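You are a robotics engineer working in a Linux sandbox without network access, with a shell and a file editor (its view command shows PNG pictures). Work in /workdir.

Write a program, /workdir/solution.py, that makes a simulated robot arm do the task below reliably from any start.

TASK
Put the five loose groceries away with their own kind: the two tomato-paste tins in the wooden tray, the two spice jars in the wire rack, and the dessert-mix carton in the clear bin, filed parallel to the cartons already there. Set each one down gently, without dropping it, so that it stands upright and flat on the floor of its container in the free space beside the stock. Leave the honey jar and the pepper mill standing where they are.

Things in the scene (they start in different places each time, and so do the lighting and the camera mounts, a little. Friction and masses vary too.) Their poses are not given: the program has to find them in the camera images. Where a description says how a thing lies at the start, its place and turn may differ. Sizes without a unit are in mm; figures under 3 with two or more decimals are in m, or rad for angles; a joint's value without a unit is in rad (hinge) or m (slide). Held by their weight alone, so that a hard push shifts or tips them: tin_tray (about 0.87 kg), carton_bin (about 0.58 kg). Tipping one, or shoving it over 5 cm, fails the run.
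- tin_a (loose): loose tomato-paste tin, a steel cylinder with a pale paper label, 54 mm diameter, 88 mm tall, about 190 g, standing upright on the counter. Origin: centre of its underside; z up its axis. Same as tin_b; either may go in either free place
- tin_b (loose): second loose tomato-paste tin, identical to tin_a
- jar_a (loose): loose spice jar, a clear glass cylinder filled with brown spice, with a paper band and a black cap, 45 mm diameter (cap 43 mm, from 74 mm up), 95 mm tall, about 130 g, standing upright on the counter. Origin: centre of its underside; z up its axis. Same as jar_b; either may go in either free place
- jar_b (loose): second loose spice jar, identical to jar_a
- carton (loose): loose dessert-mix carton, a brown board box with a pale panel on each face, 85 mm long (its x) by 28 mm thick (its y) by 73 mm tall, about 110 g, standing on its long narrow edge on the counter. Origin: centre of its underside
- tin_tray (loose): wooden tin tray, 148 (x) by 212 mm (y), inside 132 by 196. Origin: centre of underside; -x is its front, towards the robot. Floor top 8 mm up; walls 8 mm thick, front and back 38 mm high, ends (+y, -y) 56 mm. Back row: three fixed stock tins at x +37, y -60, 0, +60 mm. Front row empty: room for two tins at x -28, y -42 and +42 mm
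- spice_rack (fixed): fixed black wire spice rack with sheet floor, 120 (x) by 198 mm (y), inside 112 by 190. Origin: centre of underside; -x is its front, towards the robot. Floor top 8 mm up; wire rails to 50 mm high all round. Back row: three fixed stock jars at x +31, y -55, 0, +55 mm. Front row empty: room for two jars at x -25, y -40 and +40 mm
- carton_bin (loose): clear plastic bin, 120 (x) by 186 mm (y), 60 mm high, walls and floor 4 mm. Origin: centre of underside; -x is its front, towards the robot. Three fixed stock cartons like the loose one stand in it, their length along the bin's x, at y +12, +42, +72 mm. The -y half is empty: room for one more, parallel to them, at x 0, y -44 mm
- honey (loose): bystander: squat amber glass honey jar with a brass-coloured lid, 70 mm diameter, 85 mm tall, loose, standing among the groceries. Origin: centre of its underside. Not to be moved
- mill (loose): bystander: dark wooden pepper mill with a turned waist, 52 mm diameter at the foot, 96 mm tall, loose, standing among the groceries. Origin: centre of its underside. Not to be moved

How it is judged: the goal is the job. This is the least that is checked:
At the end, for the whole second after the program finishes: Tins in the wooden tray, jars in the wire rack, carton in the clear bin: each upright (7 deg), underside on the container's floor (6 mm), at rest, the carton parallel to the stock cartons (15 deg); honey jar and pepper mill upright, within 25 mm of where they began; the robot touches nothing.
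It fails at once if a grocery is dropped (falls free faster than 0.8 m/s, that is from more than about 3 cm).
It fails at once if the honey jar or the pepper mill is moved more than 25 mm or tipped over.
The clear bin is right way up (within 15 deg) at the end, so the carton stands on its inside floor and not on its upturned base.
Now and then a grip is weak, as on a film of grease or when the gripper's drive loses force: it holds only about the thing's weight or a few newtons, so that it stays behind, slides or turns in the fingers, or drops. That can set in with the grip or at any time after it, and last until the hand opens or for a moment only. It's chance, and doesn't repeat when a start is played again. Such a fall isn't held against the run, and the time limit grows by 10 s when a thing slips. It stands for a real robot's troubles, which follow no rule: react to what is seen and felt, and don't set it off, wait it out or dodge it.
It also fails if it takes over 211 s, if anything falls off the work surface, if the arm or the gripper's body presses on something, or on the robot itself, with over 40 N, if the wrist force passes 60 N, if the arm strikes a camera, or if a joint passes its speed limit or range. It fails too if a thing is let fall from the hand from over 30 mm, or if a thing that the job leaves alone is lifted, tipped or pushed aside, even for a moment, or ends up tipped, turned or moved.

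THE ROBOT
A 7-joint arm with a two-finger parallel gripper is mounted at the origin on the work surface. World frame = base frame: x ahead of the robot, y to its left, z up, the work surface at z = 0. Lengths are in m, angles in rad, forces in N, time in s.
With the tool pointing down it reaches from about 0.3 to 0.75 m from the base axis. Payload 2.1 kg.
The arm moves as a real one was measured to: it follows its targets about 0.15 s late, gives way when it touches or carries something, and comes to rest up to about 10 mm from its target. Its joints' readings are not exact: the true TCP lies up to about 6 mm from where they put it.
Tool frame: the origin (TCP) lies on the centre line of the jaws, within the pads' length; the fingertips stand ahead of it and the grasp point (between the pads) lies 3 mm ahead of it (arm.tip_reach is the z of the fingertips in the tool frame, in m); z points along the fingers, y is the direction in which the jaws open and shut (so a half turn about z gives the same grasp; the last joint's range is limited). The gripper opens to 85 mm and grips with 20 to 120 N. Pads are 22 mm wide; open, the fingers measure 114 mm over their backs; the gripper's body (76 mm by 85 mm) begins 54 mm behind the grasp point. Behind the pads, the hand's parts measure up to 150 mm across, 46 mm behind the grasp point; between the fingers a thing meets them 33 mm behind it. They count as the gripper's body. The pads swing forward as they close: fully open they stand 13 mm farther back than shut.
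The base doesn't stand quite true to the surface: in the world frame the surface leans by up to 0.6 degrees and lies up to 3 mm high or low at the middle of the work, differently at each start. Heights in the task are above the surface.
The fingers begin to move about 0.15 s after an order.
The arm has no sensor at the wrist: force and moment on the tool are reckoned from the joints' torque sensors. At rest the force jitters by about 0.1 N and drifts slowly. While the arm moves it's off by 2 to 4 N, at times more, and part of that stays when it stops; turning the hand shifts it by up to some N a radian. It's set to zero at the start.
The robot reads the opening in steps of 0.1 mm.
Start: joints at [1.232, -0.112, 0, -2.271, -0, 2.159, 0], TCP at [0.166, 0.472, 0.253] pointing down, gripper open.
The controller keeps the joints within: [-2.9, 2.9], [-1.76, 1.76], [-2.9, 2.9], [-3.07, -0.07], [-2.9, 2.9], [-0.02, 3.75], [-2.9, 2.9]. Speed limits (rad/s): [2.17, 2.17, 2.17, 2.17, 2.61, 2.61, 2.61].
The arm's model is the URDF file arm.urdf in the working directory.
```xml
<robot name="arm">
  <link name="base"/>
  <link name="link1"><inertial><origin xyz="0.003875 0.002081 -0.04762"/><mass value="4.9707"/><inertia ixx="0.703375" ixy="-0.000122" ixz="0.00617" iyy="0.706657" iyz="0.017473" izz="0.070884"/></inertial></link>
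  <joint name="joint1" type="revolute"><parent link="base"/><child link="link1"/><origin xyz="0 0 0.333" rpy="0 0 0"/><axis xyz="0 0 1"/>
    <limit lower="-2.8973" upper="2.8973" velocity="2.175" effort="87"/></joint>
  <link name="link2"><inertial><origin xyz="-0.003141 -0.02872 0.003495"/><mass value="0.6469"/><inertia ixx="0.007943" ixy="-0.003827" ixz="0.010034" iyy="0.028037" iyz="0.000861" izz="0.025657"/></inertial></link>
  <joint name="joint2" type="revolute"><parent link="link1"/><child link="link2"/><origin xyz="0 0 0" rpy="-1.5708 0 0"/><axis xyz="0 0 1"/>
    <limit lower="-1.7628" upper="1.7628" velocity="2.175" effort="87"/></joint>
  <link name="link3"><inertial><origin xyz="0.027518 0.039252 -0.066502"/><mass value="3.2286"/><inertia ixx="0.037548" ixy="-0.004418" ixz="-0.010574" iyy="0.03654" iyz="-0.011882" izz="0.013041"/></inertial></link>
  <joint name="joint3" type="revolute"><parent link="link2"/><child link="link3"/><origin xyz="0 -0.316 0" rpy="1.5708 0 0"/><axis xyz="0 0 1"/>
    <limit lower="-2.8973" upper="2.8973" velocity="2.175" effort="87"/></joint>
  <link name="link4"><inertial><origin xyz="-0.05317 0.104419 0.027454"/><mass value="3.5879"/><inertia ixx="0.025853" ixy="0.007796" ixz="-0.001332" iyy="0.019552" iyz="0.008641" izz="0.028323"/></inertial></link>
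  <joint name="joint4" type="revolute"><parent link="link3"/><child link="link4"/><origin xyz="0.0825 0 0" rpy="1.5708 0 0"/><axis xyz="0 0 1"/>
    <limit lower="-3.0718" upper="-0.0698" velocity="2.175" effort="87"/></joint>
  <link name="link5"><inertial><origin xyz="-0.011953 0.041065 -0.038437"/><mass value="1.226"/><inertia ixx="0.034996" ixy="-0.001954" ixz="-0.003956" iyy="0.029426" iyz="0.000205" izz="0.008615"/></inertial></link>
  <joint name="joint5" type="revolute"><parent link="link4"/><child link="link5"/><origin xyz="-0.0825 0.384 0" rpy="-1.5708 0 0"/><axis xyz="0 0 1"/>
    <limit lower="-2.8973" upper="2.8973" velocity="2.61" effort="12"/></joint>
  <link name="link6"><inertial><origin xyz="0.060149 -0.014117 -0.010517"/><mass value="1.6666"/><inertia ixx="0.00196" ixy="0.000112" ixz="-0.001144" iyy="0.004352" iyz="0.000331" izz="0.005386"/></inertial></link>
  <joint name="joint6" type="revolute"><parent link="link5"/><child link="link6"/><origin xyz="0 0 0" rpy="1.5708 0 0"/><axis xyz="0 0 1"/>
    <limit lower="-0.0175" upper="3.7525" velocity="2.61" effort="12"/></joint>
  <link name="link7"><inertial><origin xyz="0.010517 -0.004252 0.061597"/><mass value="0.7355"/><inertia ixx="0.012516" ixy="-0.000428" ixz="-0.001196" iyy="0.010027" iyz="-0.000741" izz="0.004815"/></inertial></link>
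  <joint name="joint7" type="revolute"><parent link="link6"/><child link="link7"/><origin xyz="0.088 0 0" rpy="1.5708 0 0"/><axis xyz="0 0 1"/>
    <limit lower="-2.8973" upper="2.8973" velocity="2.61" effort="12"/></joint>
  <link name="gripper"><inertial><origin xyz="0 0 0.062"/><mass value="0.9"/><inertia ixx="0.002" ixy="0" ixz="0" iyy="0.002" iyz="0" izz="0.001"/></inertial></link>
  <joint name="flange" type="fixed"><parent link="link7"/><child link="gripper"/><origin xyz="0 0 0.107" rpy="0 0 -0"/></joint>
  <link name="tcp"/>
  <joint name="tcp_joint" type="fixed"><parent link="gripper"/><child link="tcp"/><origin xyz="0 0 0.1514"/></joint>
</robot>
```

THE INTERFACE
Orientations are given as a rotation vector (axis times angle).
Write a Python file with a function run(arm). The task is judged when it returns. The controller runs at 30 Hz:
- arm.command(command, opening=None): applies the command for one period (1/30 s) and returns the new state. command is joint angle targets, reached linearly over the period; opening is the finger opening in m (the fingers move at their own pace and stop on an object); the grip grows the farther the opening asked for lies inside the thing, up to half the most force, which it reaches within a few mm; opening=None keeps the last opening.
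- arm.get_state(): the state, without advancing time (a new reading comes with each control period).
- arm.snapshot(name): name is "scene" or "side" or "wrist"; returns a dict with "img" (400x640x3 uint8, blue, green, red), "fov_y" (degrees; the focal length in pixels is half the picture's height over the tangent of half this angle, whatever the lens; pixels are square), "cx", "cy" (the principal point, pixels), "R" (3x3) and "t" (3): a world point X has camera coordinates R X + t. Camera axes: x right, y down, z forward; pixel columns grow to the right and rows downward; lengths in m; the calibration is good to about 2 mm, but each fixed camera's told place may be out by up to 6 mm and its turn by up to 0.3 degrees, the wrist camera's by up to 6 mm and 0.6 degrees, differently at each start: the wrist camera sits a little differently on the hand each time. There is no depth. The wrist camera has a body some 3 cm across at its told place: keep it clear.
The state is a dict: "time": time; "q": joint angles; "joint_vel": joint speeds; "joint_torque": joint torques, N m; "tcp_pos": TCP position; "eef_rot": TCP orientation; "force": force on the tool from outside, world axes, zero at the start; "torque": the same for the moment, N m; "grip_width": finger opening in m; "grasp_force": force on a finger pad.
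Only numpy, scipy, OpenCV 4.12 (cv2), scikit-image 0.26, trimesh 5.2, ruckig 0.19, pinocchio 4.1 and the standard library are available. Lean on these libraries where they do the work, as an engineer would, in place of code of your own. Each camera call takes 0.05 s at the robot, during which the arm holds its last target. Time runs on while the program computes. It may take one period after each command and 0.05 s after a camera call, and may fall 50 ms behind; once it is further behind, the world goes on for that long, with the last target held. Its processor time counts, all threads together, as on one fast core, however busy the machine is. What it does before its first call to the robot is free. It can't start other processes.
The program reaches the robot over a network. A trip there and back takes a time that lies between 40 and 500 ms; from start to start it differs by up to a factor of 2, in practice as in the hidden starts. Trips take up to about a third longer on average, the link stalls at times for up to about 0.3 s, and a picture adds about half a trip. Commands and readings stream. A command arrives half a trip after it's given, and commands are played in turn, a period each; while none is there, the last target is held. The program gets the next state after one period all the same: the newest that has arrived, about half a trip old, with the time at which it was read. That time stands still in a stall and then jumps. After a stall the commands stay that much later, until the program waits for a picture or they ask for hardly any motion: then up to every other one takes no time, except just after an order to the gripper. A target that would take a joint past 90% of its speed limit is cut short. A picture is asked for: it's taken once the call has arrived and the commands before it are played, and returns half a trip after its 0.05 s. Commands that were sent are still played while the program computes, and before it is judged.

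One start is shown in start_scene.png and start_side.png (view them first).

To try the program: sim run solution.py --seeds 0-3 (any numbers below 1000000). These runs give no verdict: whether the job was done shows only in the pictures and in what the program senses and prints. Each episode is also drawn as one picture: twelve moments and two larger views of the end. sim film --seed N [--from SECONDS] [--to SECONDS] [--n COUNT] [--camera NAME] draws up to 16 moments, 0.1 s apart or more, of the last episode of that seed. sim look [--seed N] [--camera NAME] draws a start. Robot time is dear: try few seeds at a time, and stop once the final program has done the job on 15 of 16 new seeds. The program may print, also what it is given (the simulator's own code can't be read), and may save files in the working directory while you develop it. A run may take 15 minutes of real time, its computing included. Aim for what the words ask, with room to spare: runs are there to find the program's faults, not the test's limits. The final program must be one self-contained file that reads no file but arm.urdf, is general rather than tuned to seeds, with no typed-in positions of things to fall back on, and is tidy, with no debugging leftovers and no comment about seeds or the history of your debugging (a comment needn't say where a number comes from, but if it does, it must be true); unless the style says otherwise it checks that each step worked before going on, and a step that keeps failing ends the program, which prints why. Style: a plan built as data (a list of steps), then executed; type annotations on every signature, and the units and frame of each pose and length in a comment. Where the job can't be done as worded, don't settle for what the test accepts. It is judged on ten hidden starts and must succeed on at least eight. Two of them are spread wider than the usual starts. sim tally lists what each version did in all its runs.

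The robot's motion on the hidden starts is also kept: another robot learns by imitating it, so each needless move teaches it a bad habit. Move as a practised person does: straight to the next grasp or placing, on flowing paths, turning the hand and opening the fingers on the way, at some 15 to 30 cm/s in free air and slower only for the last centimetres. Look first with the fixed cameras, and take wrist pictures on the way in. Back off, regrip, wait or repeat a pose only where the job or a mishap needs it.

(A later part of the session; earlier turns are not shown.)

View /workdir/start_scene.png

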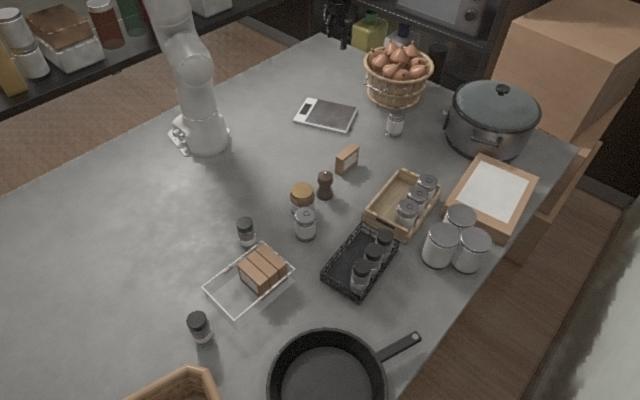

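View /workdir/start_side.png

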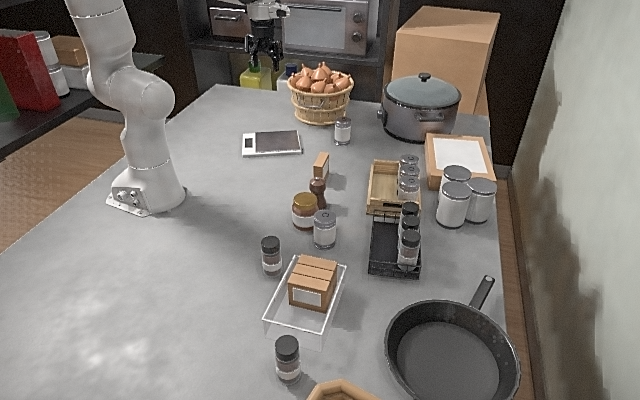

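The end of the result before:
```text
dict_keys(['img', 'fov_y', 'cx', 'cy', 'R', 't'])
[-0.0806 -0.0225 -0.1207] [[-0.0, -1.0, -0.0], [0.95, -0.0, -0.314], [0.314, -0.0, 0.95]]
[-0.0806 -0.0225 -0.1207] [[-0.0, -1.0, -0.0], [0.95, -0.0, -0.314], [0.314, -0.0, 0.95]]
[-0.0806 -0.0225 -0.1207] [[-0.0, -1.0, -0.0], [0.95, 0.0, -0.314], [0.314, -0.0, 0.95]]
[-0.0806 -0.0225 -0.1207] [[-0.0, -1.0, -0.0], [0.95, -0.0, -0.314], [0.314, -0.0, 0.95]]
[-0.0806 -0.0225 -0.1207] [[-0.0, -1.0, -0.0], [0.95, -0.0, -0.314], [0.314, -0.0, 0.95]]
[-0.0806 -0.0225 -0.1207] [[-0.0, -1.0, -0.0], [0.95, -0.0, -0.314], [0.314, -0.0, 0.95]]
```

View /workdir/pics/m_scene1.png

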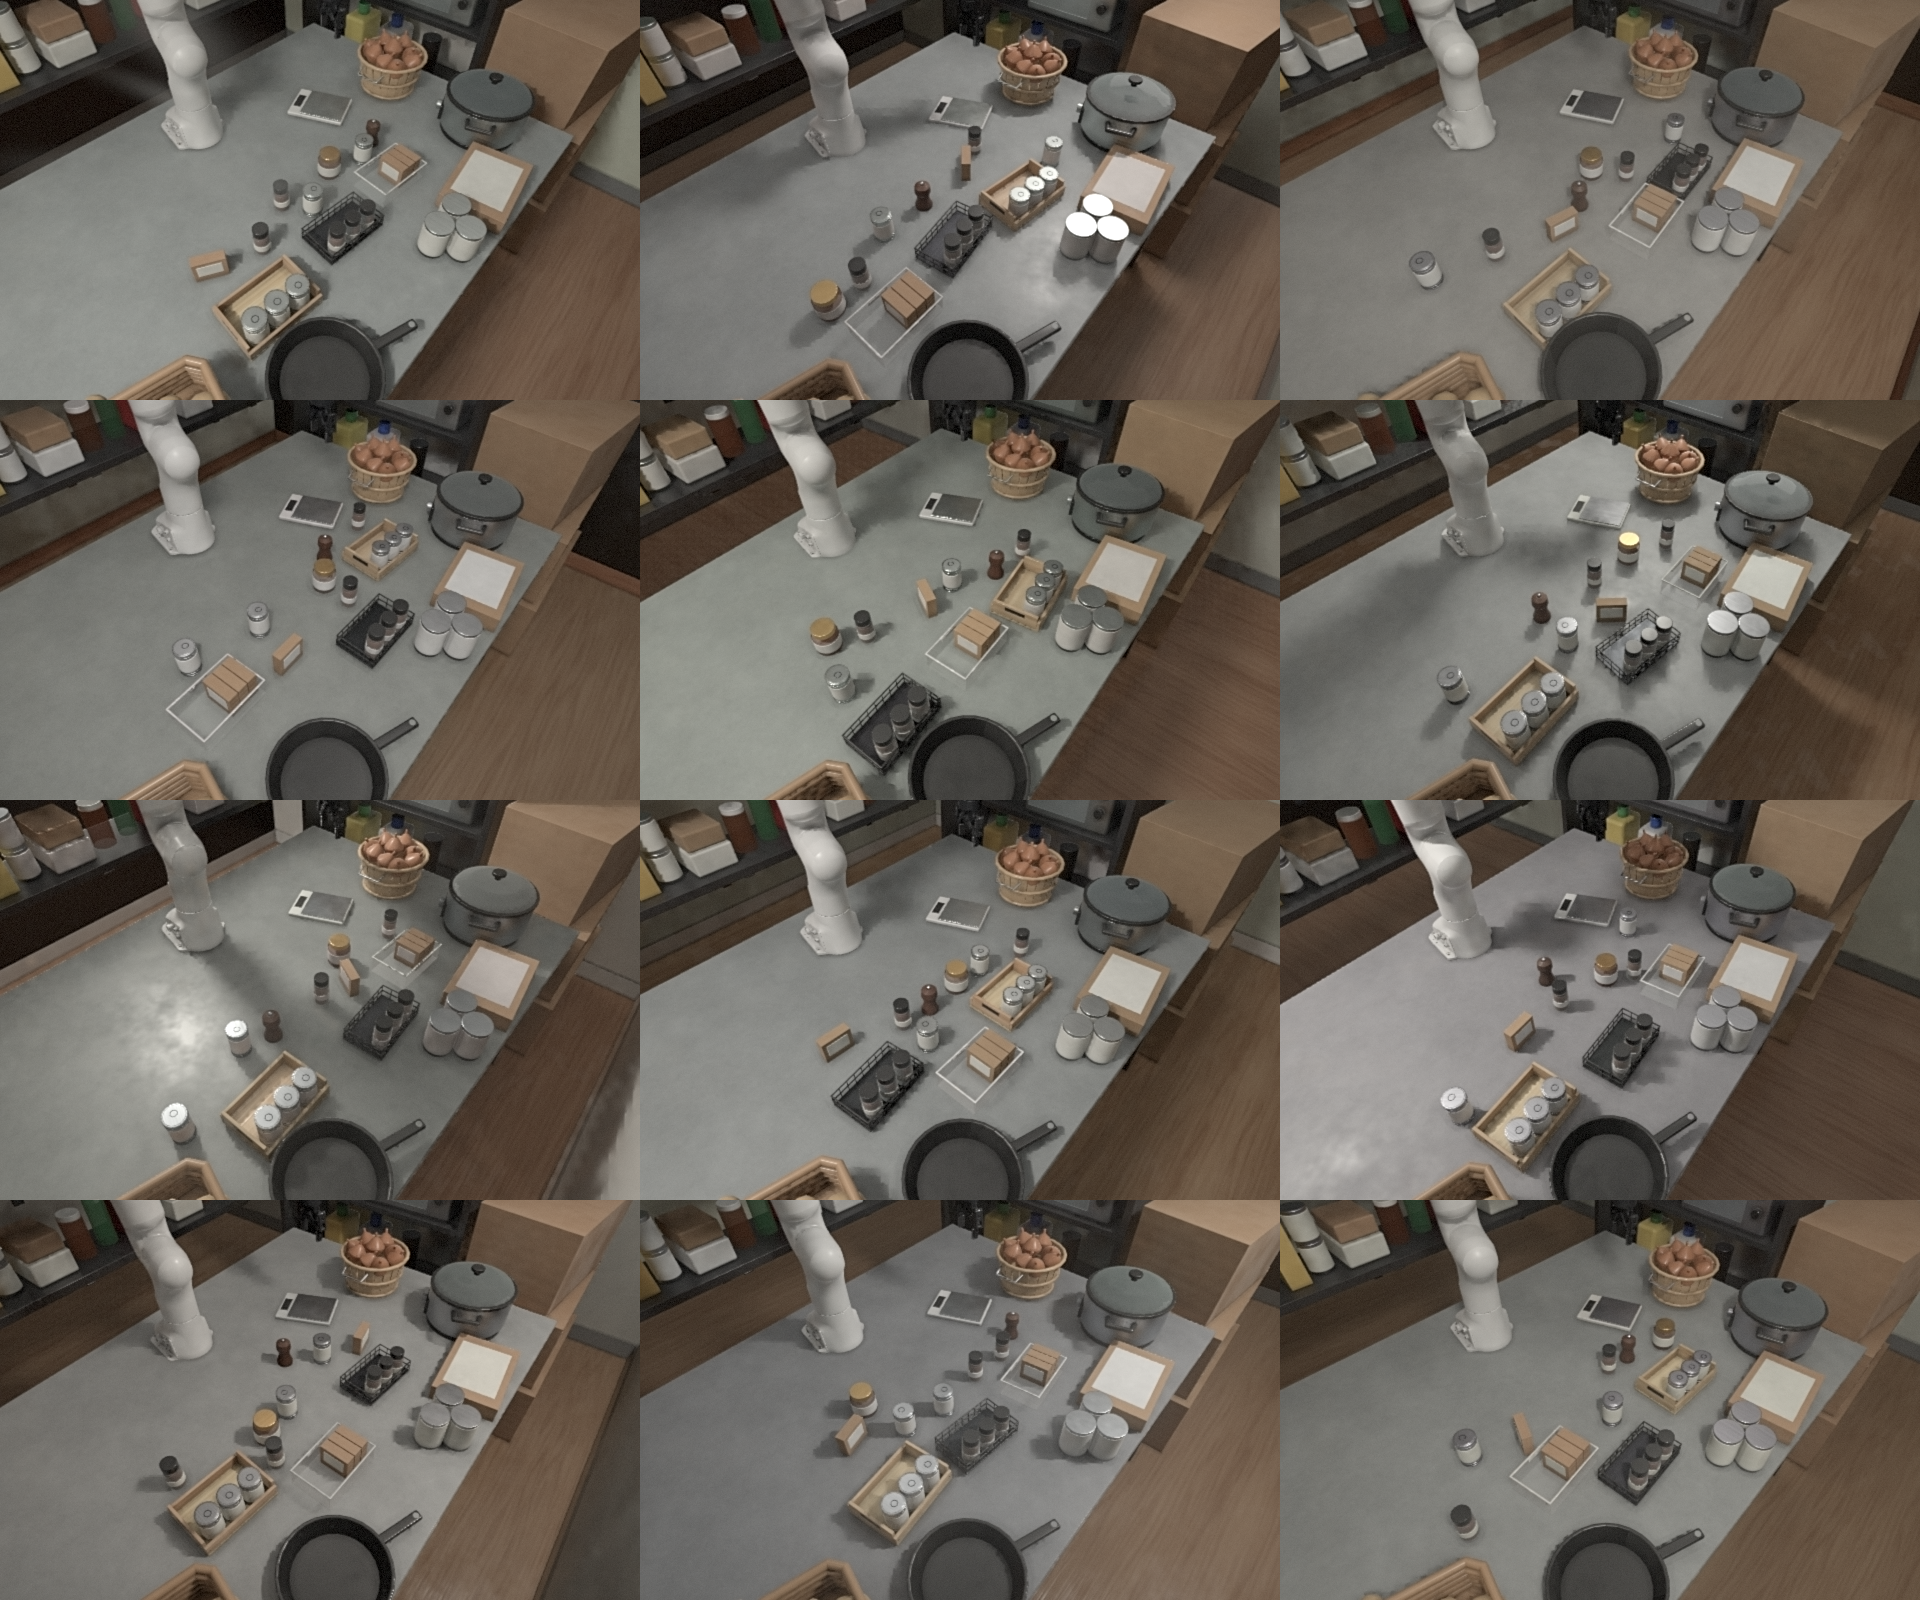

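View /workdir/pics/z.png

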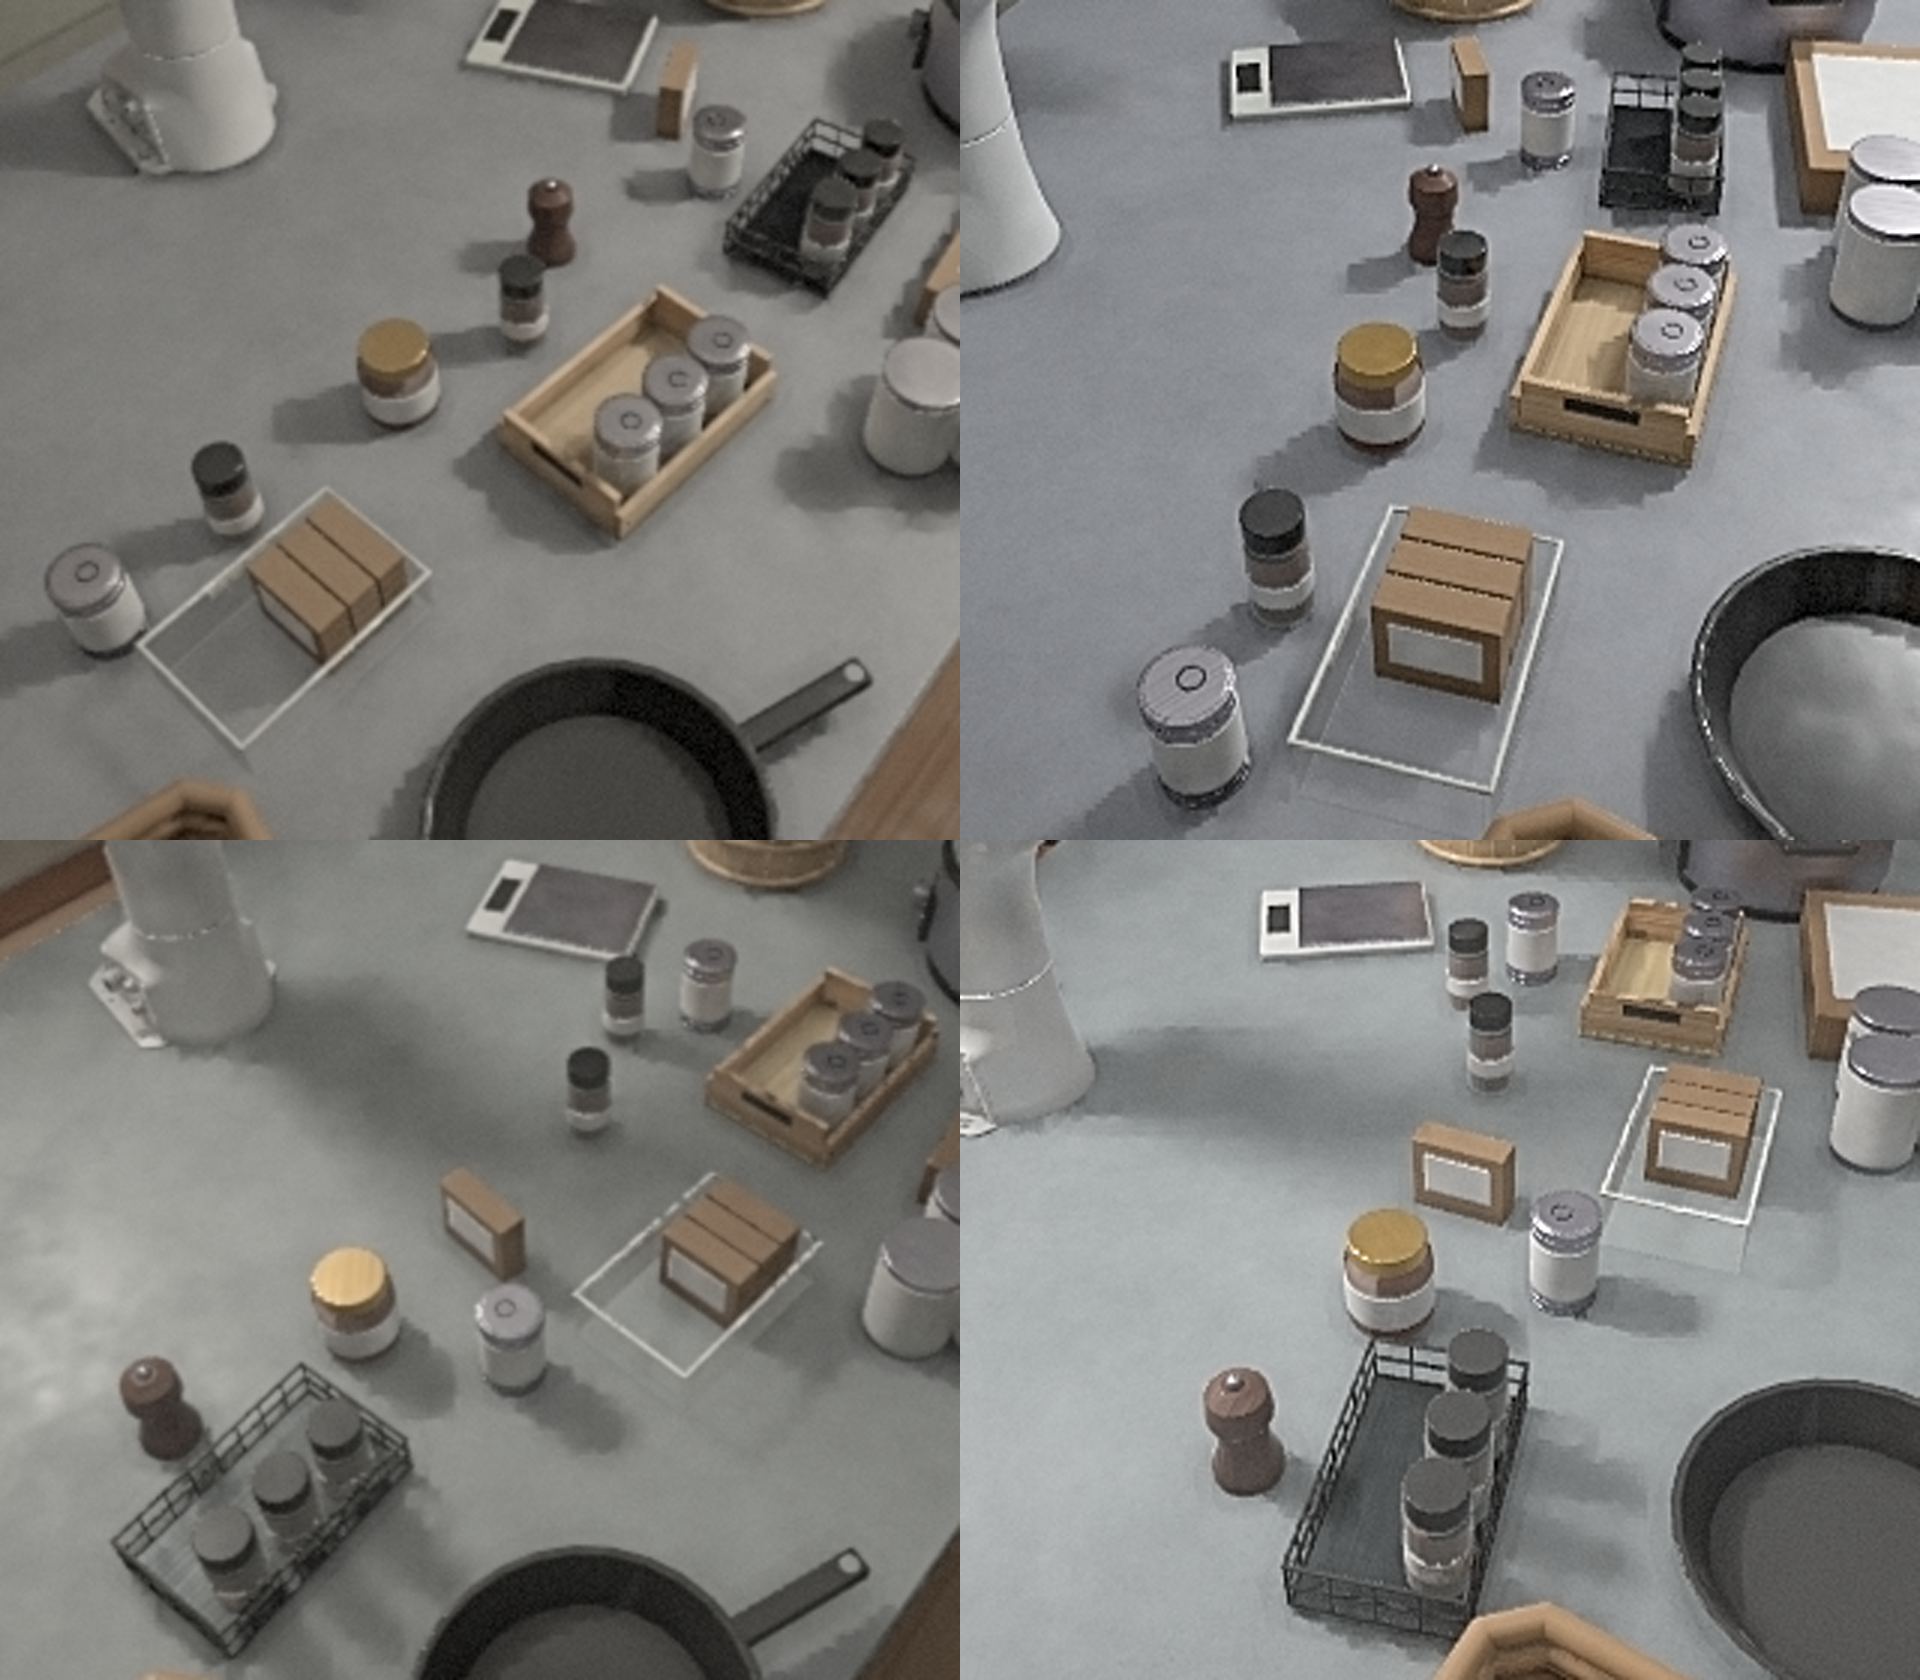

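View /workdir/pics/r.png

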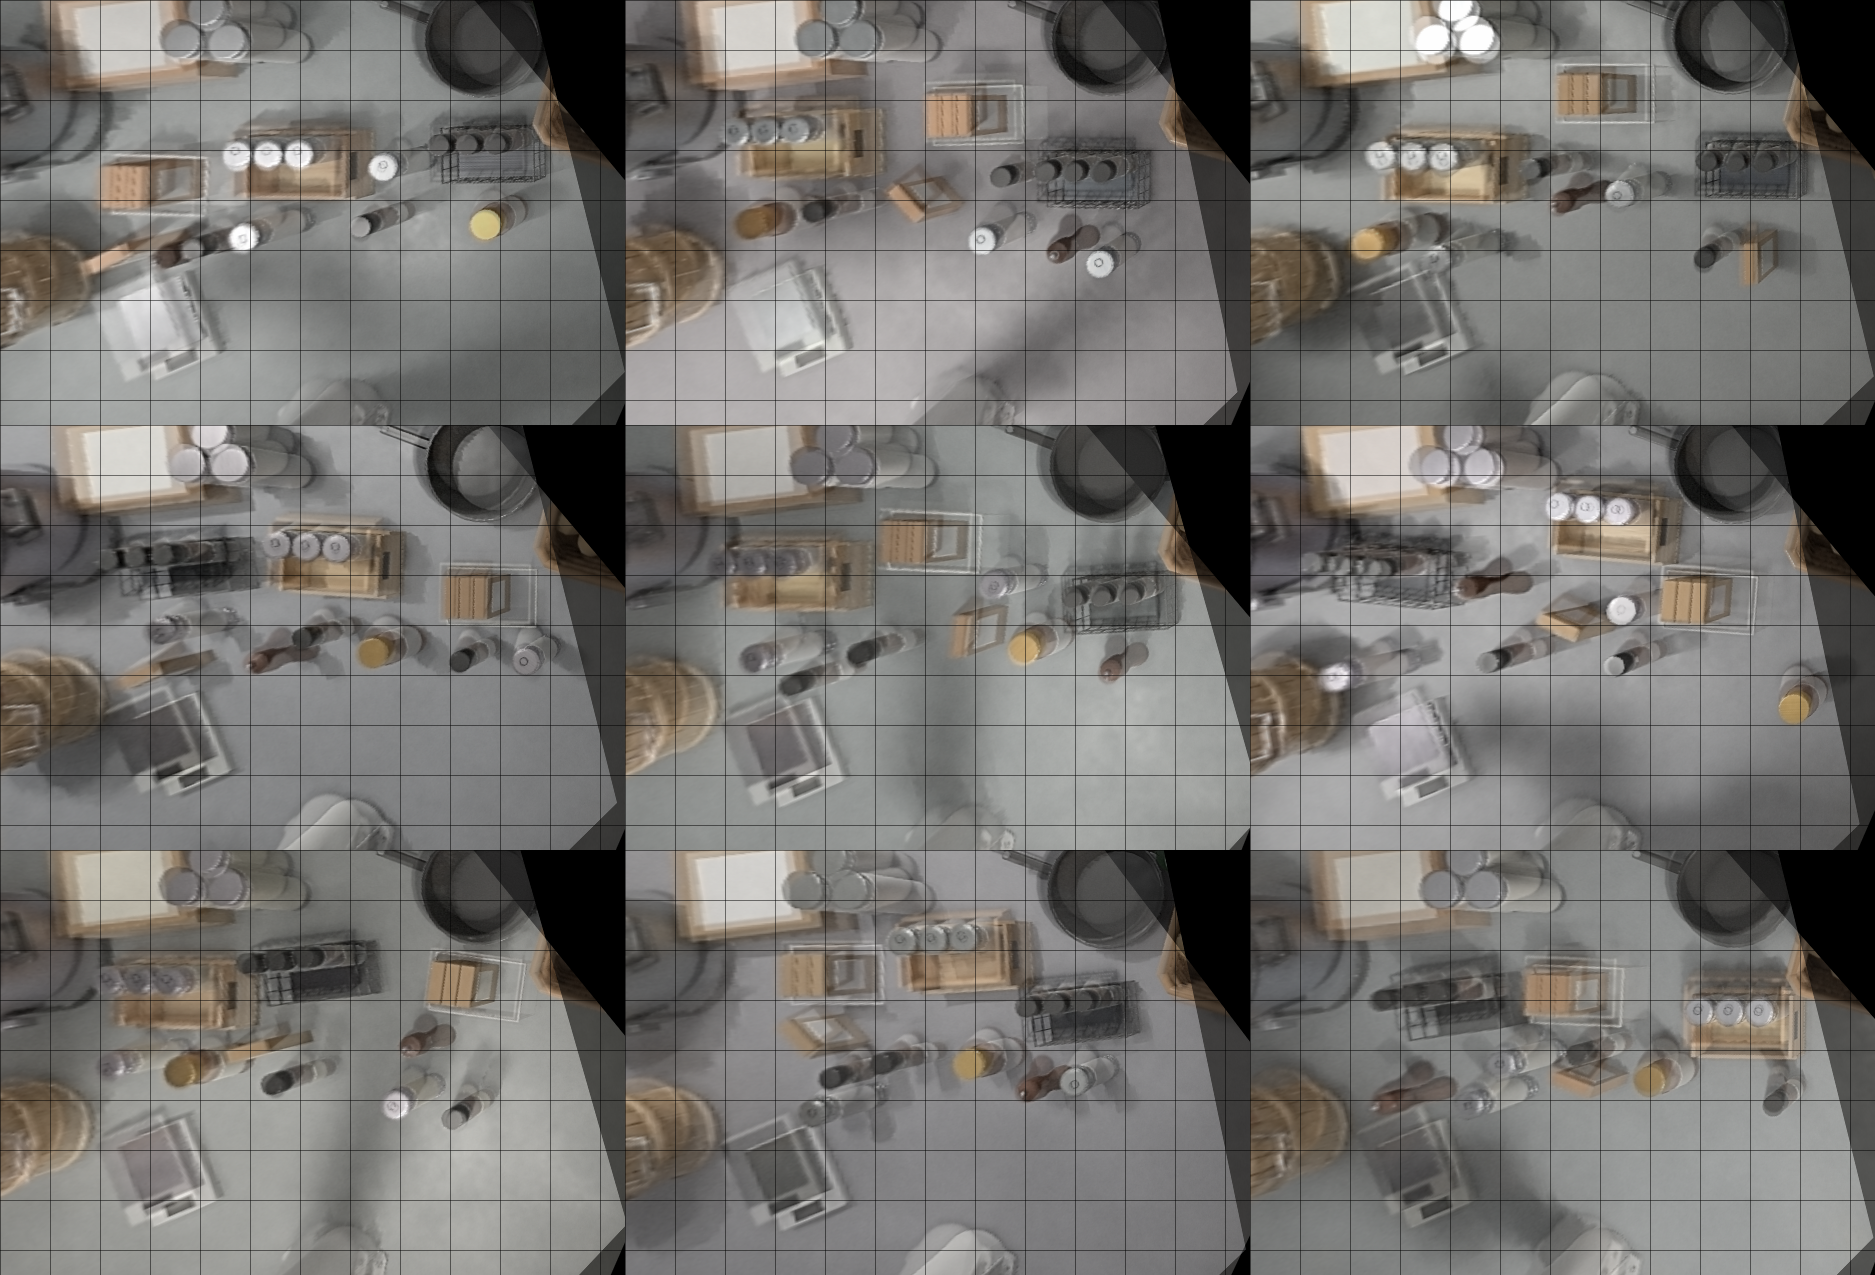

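```bash
cd /workdir; cat > dev/survey.py <<'E'
import pickle, numpy as np, pinocchio as pin
M=pin.buildModelFromUrdf('arm.urdf');Dt=M.createData();F=M.getFrameId('tcp')
def down(y): return pin.rpy.rpyToMatrix(np.pi,0,y)
def ik(p,R,q):
    q=q.copy()
    for _ in range(4):
        J=pin.computeFrameJacobian(M,Dt,q,F,pin.LOCAL_WORLD_ALIGNED);pin.framesForwardKinematics(M,Dt,q);T=Dt.oMf[F]
        e=np.r_[p-T.translation,pin.log3(R@T.rotation.T),-q[2]]
        q+=np.linalg.solve(np.vstack([J,np.eye(7)[2]]),e)
    return q
def run(arm):
    pics=[arm.snapshot(n) for n in('scene','side','wrist')];log=[]
    st=arm.get_state();q=st['q'];cur=np.r_[st['tcp_pos'],1.232];sts=[st]*3
    for k,w in enumerate([(.45,.33,.25,.3),(.6,.25,.24,0),(.45,.1,.2,-1),(.62,0,.24,0),(.45,-.12,.2,1),(.58,-.3,.24,0),(.43,-.35,.2,-.5)]):
        w=np.array(w);n=45
        op=[.085,.085,.085,.054,.085,.028,.085][k]
        for i in range(1,n+1):
            s=i/n;s=s**3*(10-15*s+6*s*s);x=cur+(w-cur)*s;q=ik(x[:3],down(x[3]),q);log.append((q,arm.command(q,op)))
        cur=w;pics.append(arm.snapshot('wrist'));sts.append(arm.get_state())
        if k%2==0:
            for i in range(20): log.append((q,arm.command(q)))
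        if k==2: extra=arm.snapshot('wrist')
    key=int(pics[0]['img'].sum());print('key',key)
    pickle.dump(dict(pics=pics,log=log,sts=sts,extra=extra),open(f'data/v_{key}.pkl','wb'))
E
sim run dev/survey.py --seeds 3-6 | tee /tmp/o; python3 - <<'E'
import re,os,pickle,cv2,numpy as np
t=open('/tmp/o').read()
for s,k in re.findall(r'seed (\d+):.*?key (\d+)',t,re.S): os.rename(f'data/v_{k}.pkl',f'data/v{s}.pkl')
P=sum([pickle.load(open(f'data/v{i}.pkl','rb'))['pics'][4:] for i in (3,4)],[])
cv2.imwrite(f'pics/z.png',np.vstack([np.hstack([P[r*3+k]['img'] for k in range(3)]) for r in range(4)]))
E
python3 -c "import matplotlib"
```

View /workdir/pics/z.png

```text
seed 3: ran (18.72 s)
  peaks (forces smoothed over 0.04 s; joint_speed as a share of its limit): {'wrist_N': 1.84, 'joint_speed': 0.58}
  printed:
    key 76659426
seed 4: ran (20.83 s)
  peaks (forces smoothed over 0.04 s; joint_speed as a share of its limit): {'wrist_N': 1.43, 'joint_speed': 0.59}
  printed:
    key 75107760
seed 5: ran (19.36 s)
  peaks (forces smoothed over 0.04 s; joint_speed as a share of its limit): {'wrist_N': 1.52, 'joint_speed': 0.59}
  printed:
    key 72561334
seed 6: ran (20.69 s)
  peaks (forces smoothed over 0.04 s; joint_speed as a share of its limit): {'wrist_N': 2.13, 'joint_speed': 0.58}
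  printed:
    key 77726843
seed 3 drawn, picture: /workdir/pics/film_28_3.png
seed 4 drawn, picture: /workdir/pics/film_28_4.png
seed 5 drawn, picture: /workdir/pics/film_28_5.png
seed 6 drawn, picture: /workdir/pics/film_28_6.png
4 run
Traceback (most recent call last):
  File "<string>", line 1, in <module>
    import matplotlib
ModuleNotFoundError: No module named 'matplotlib'
```

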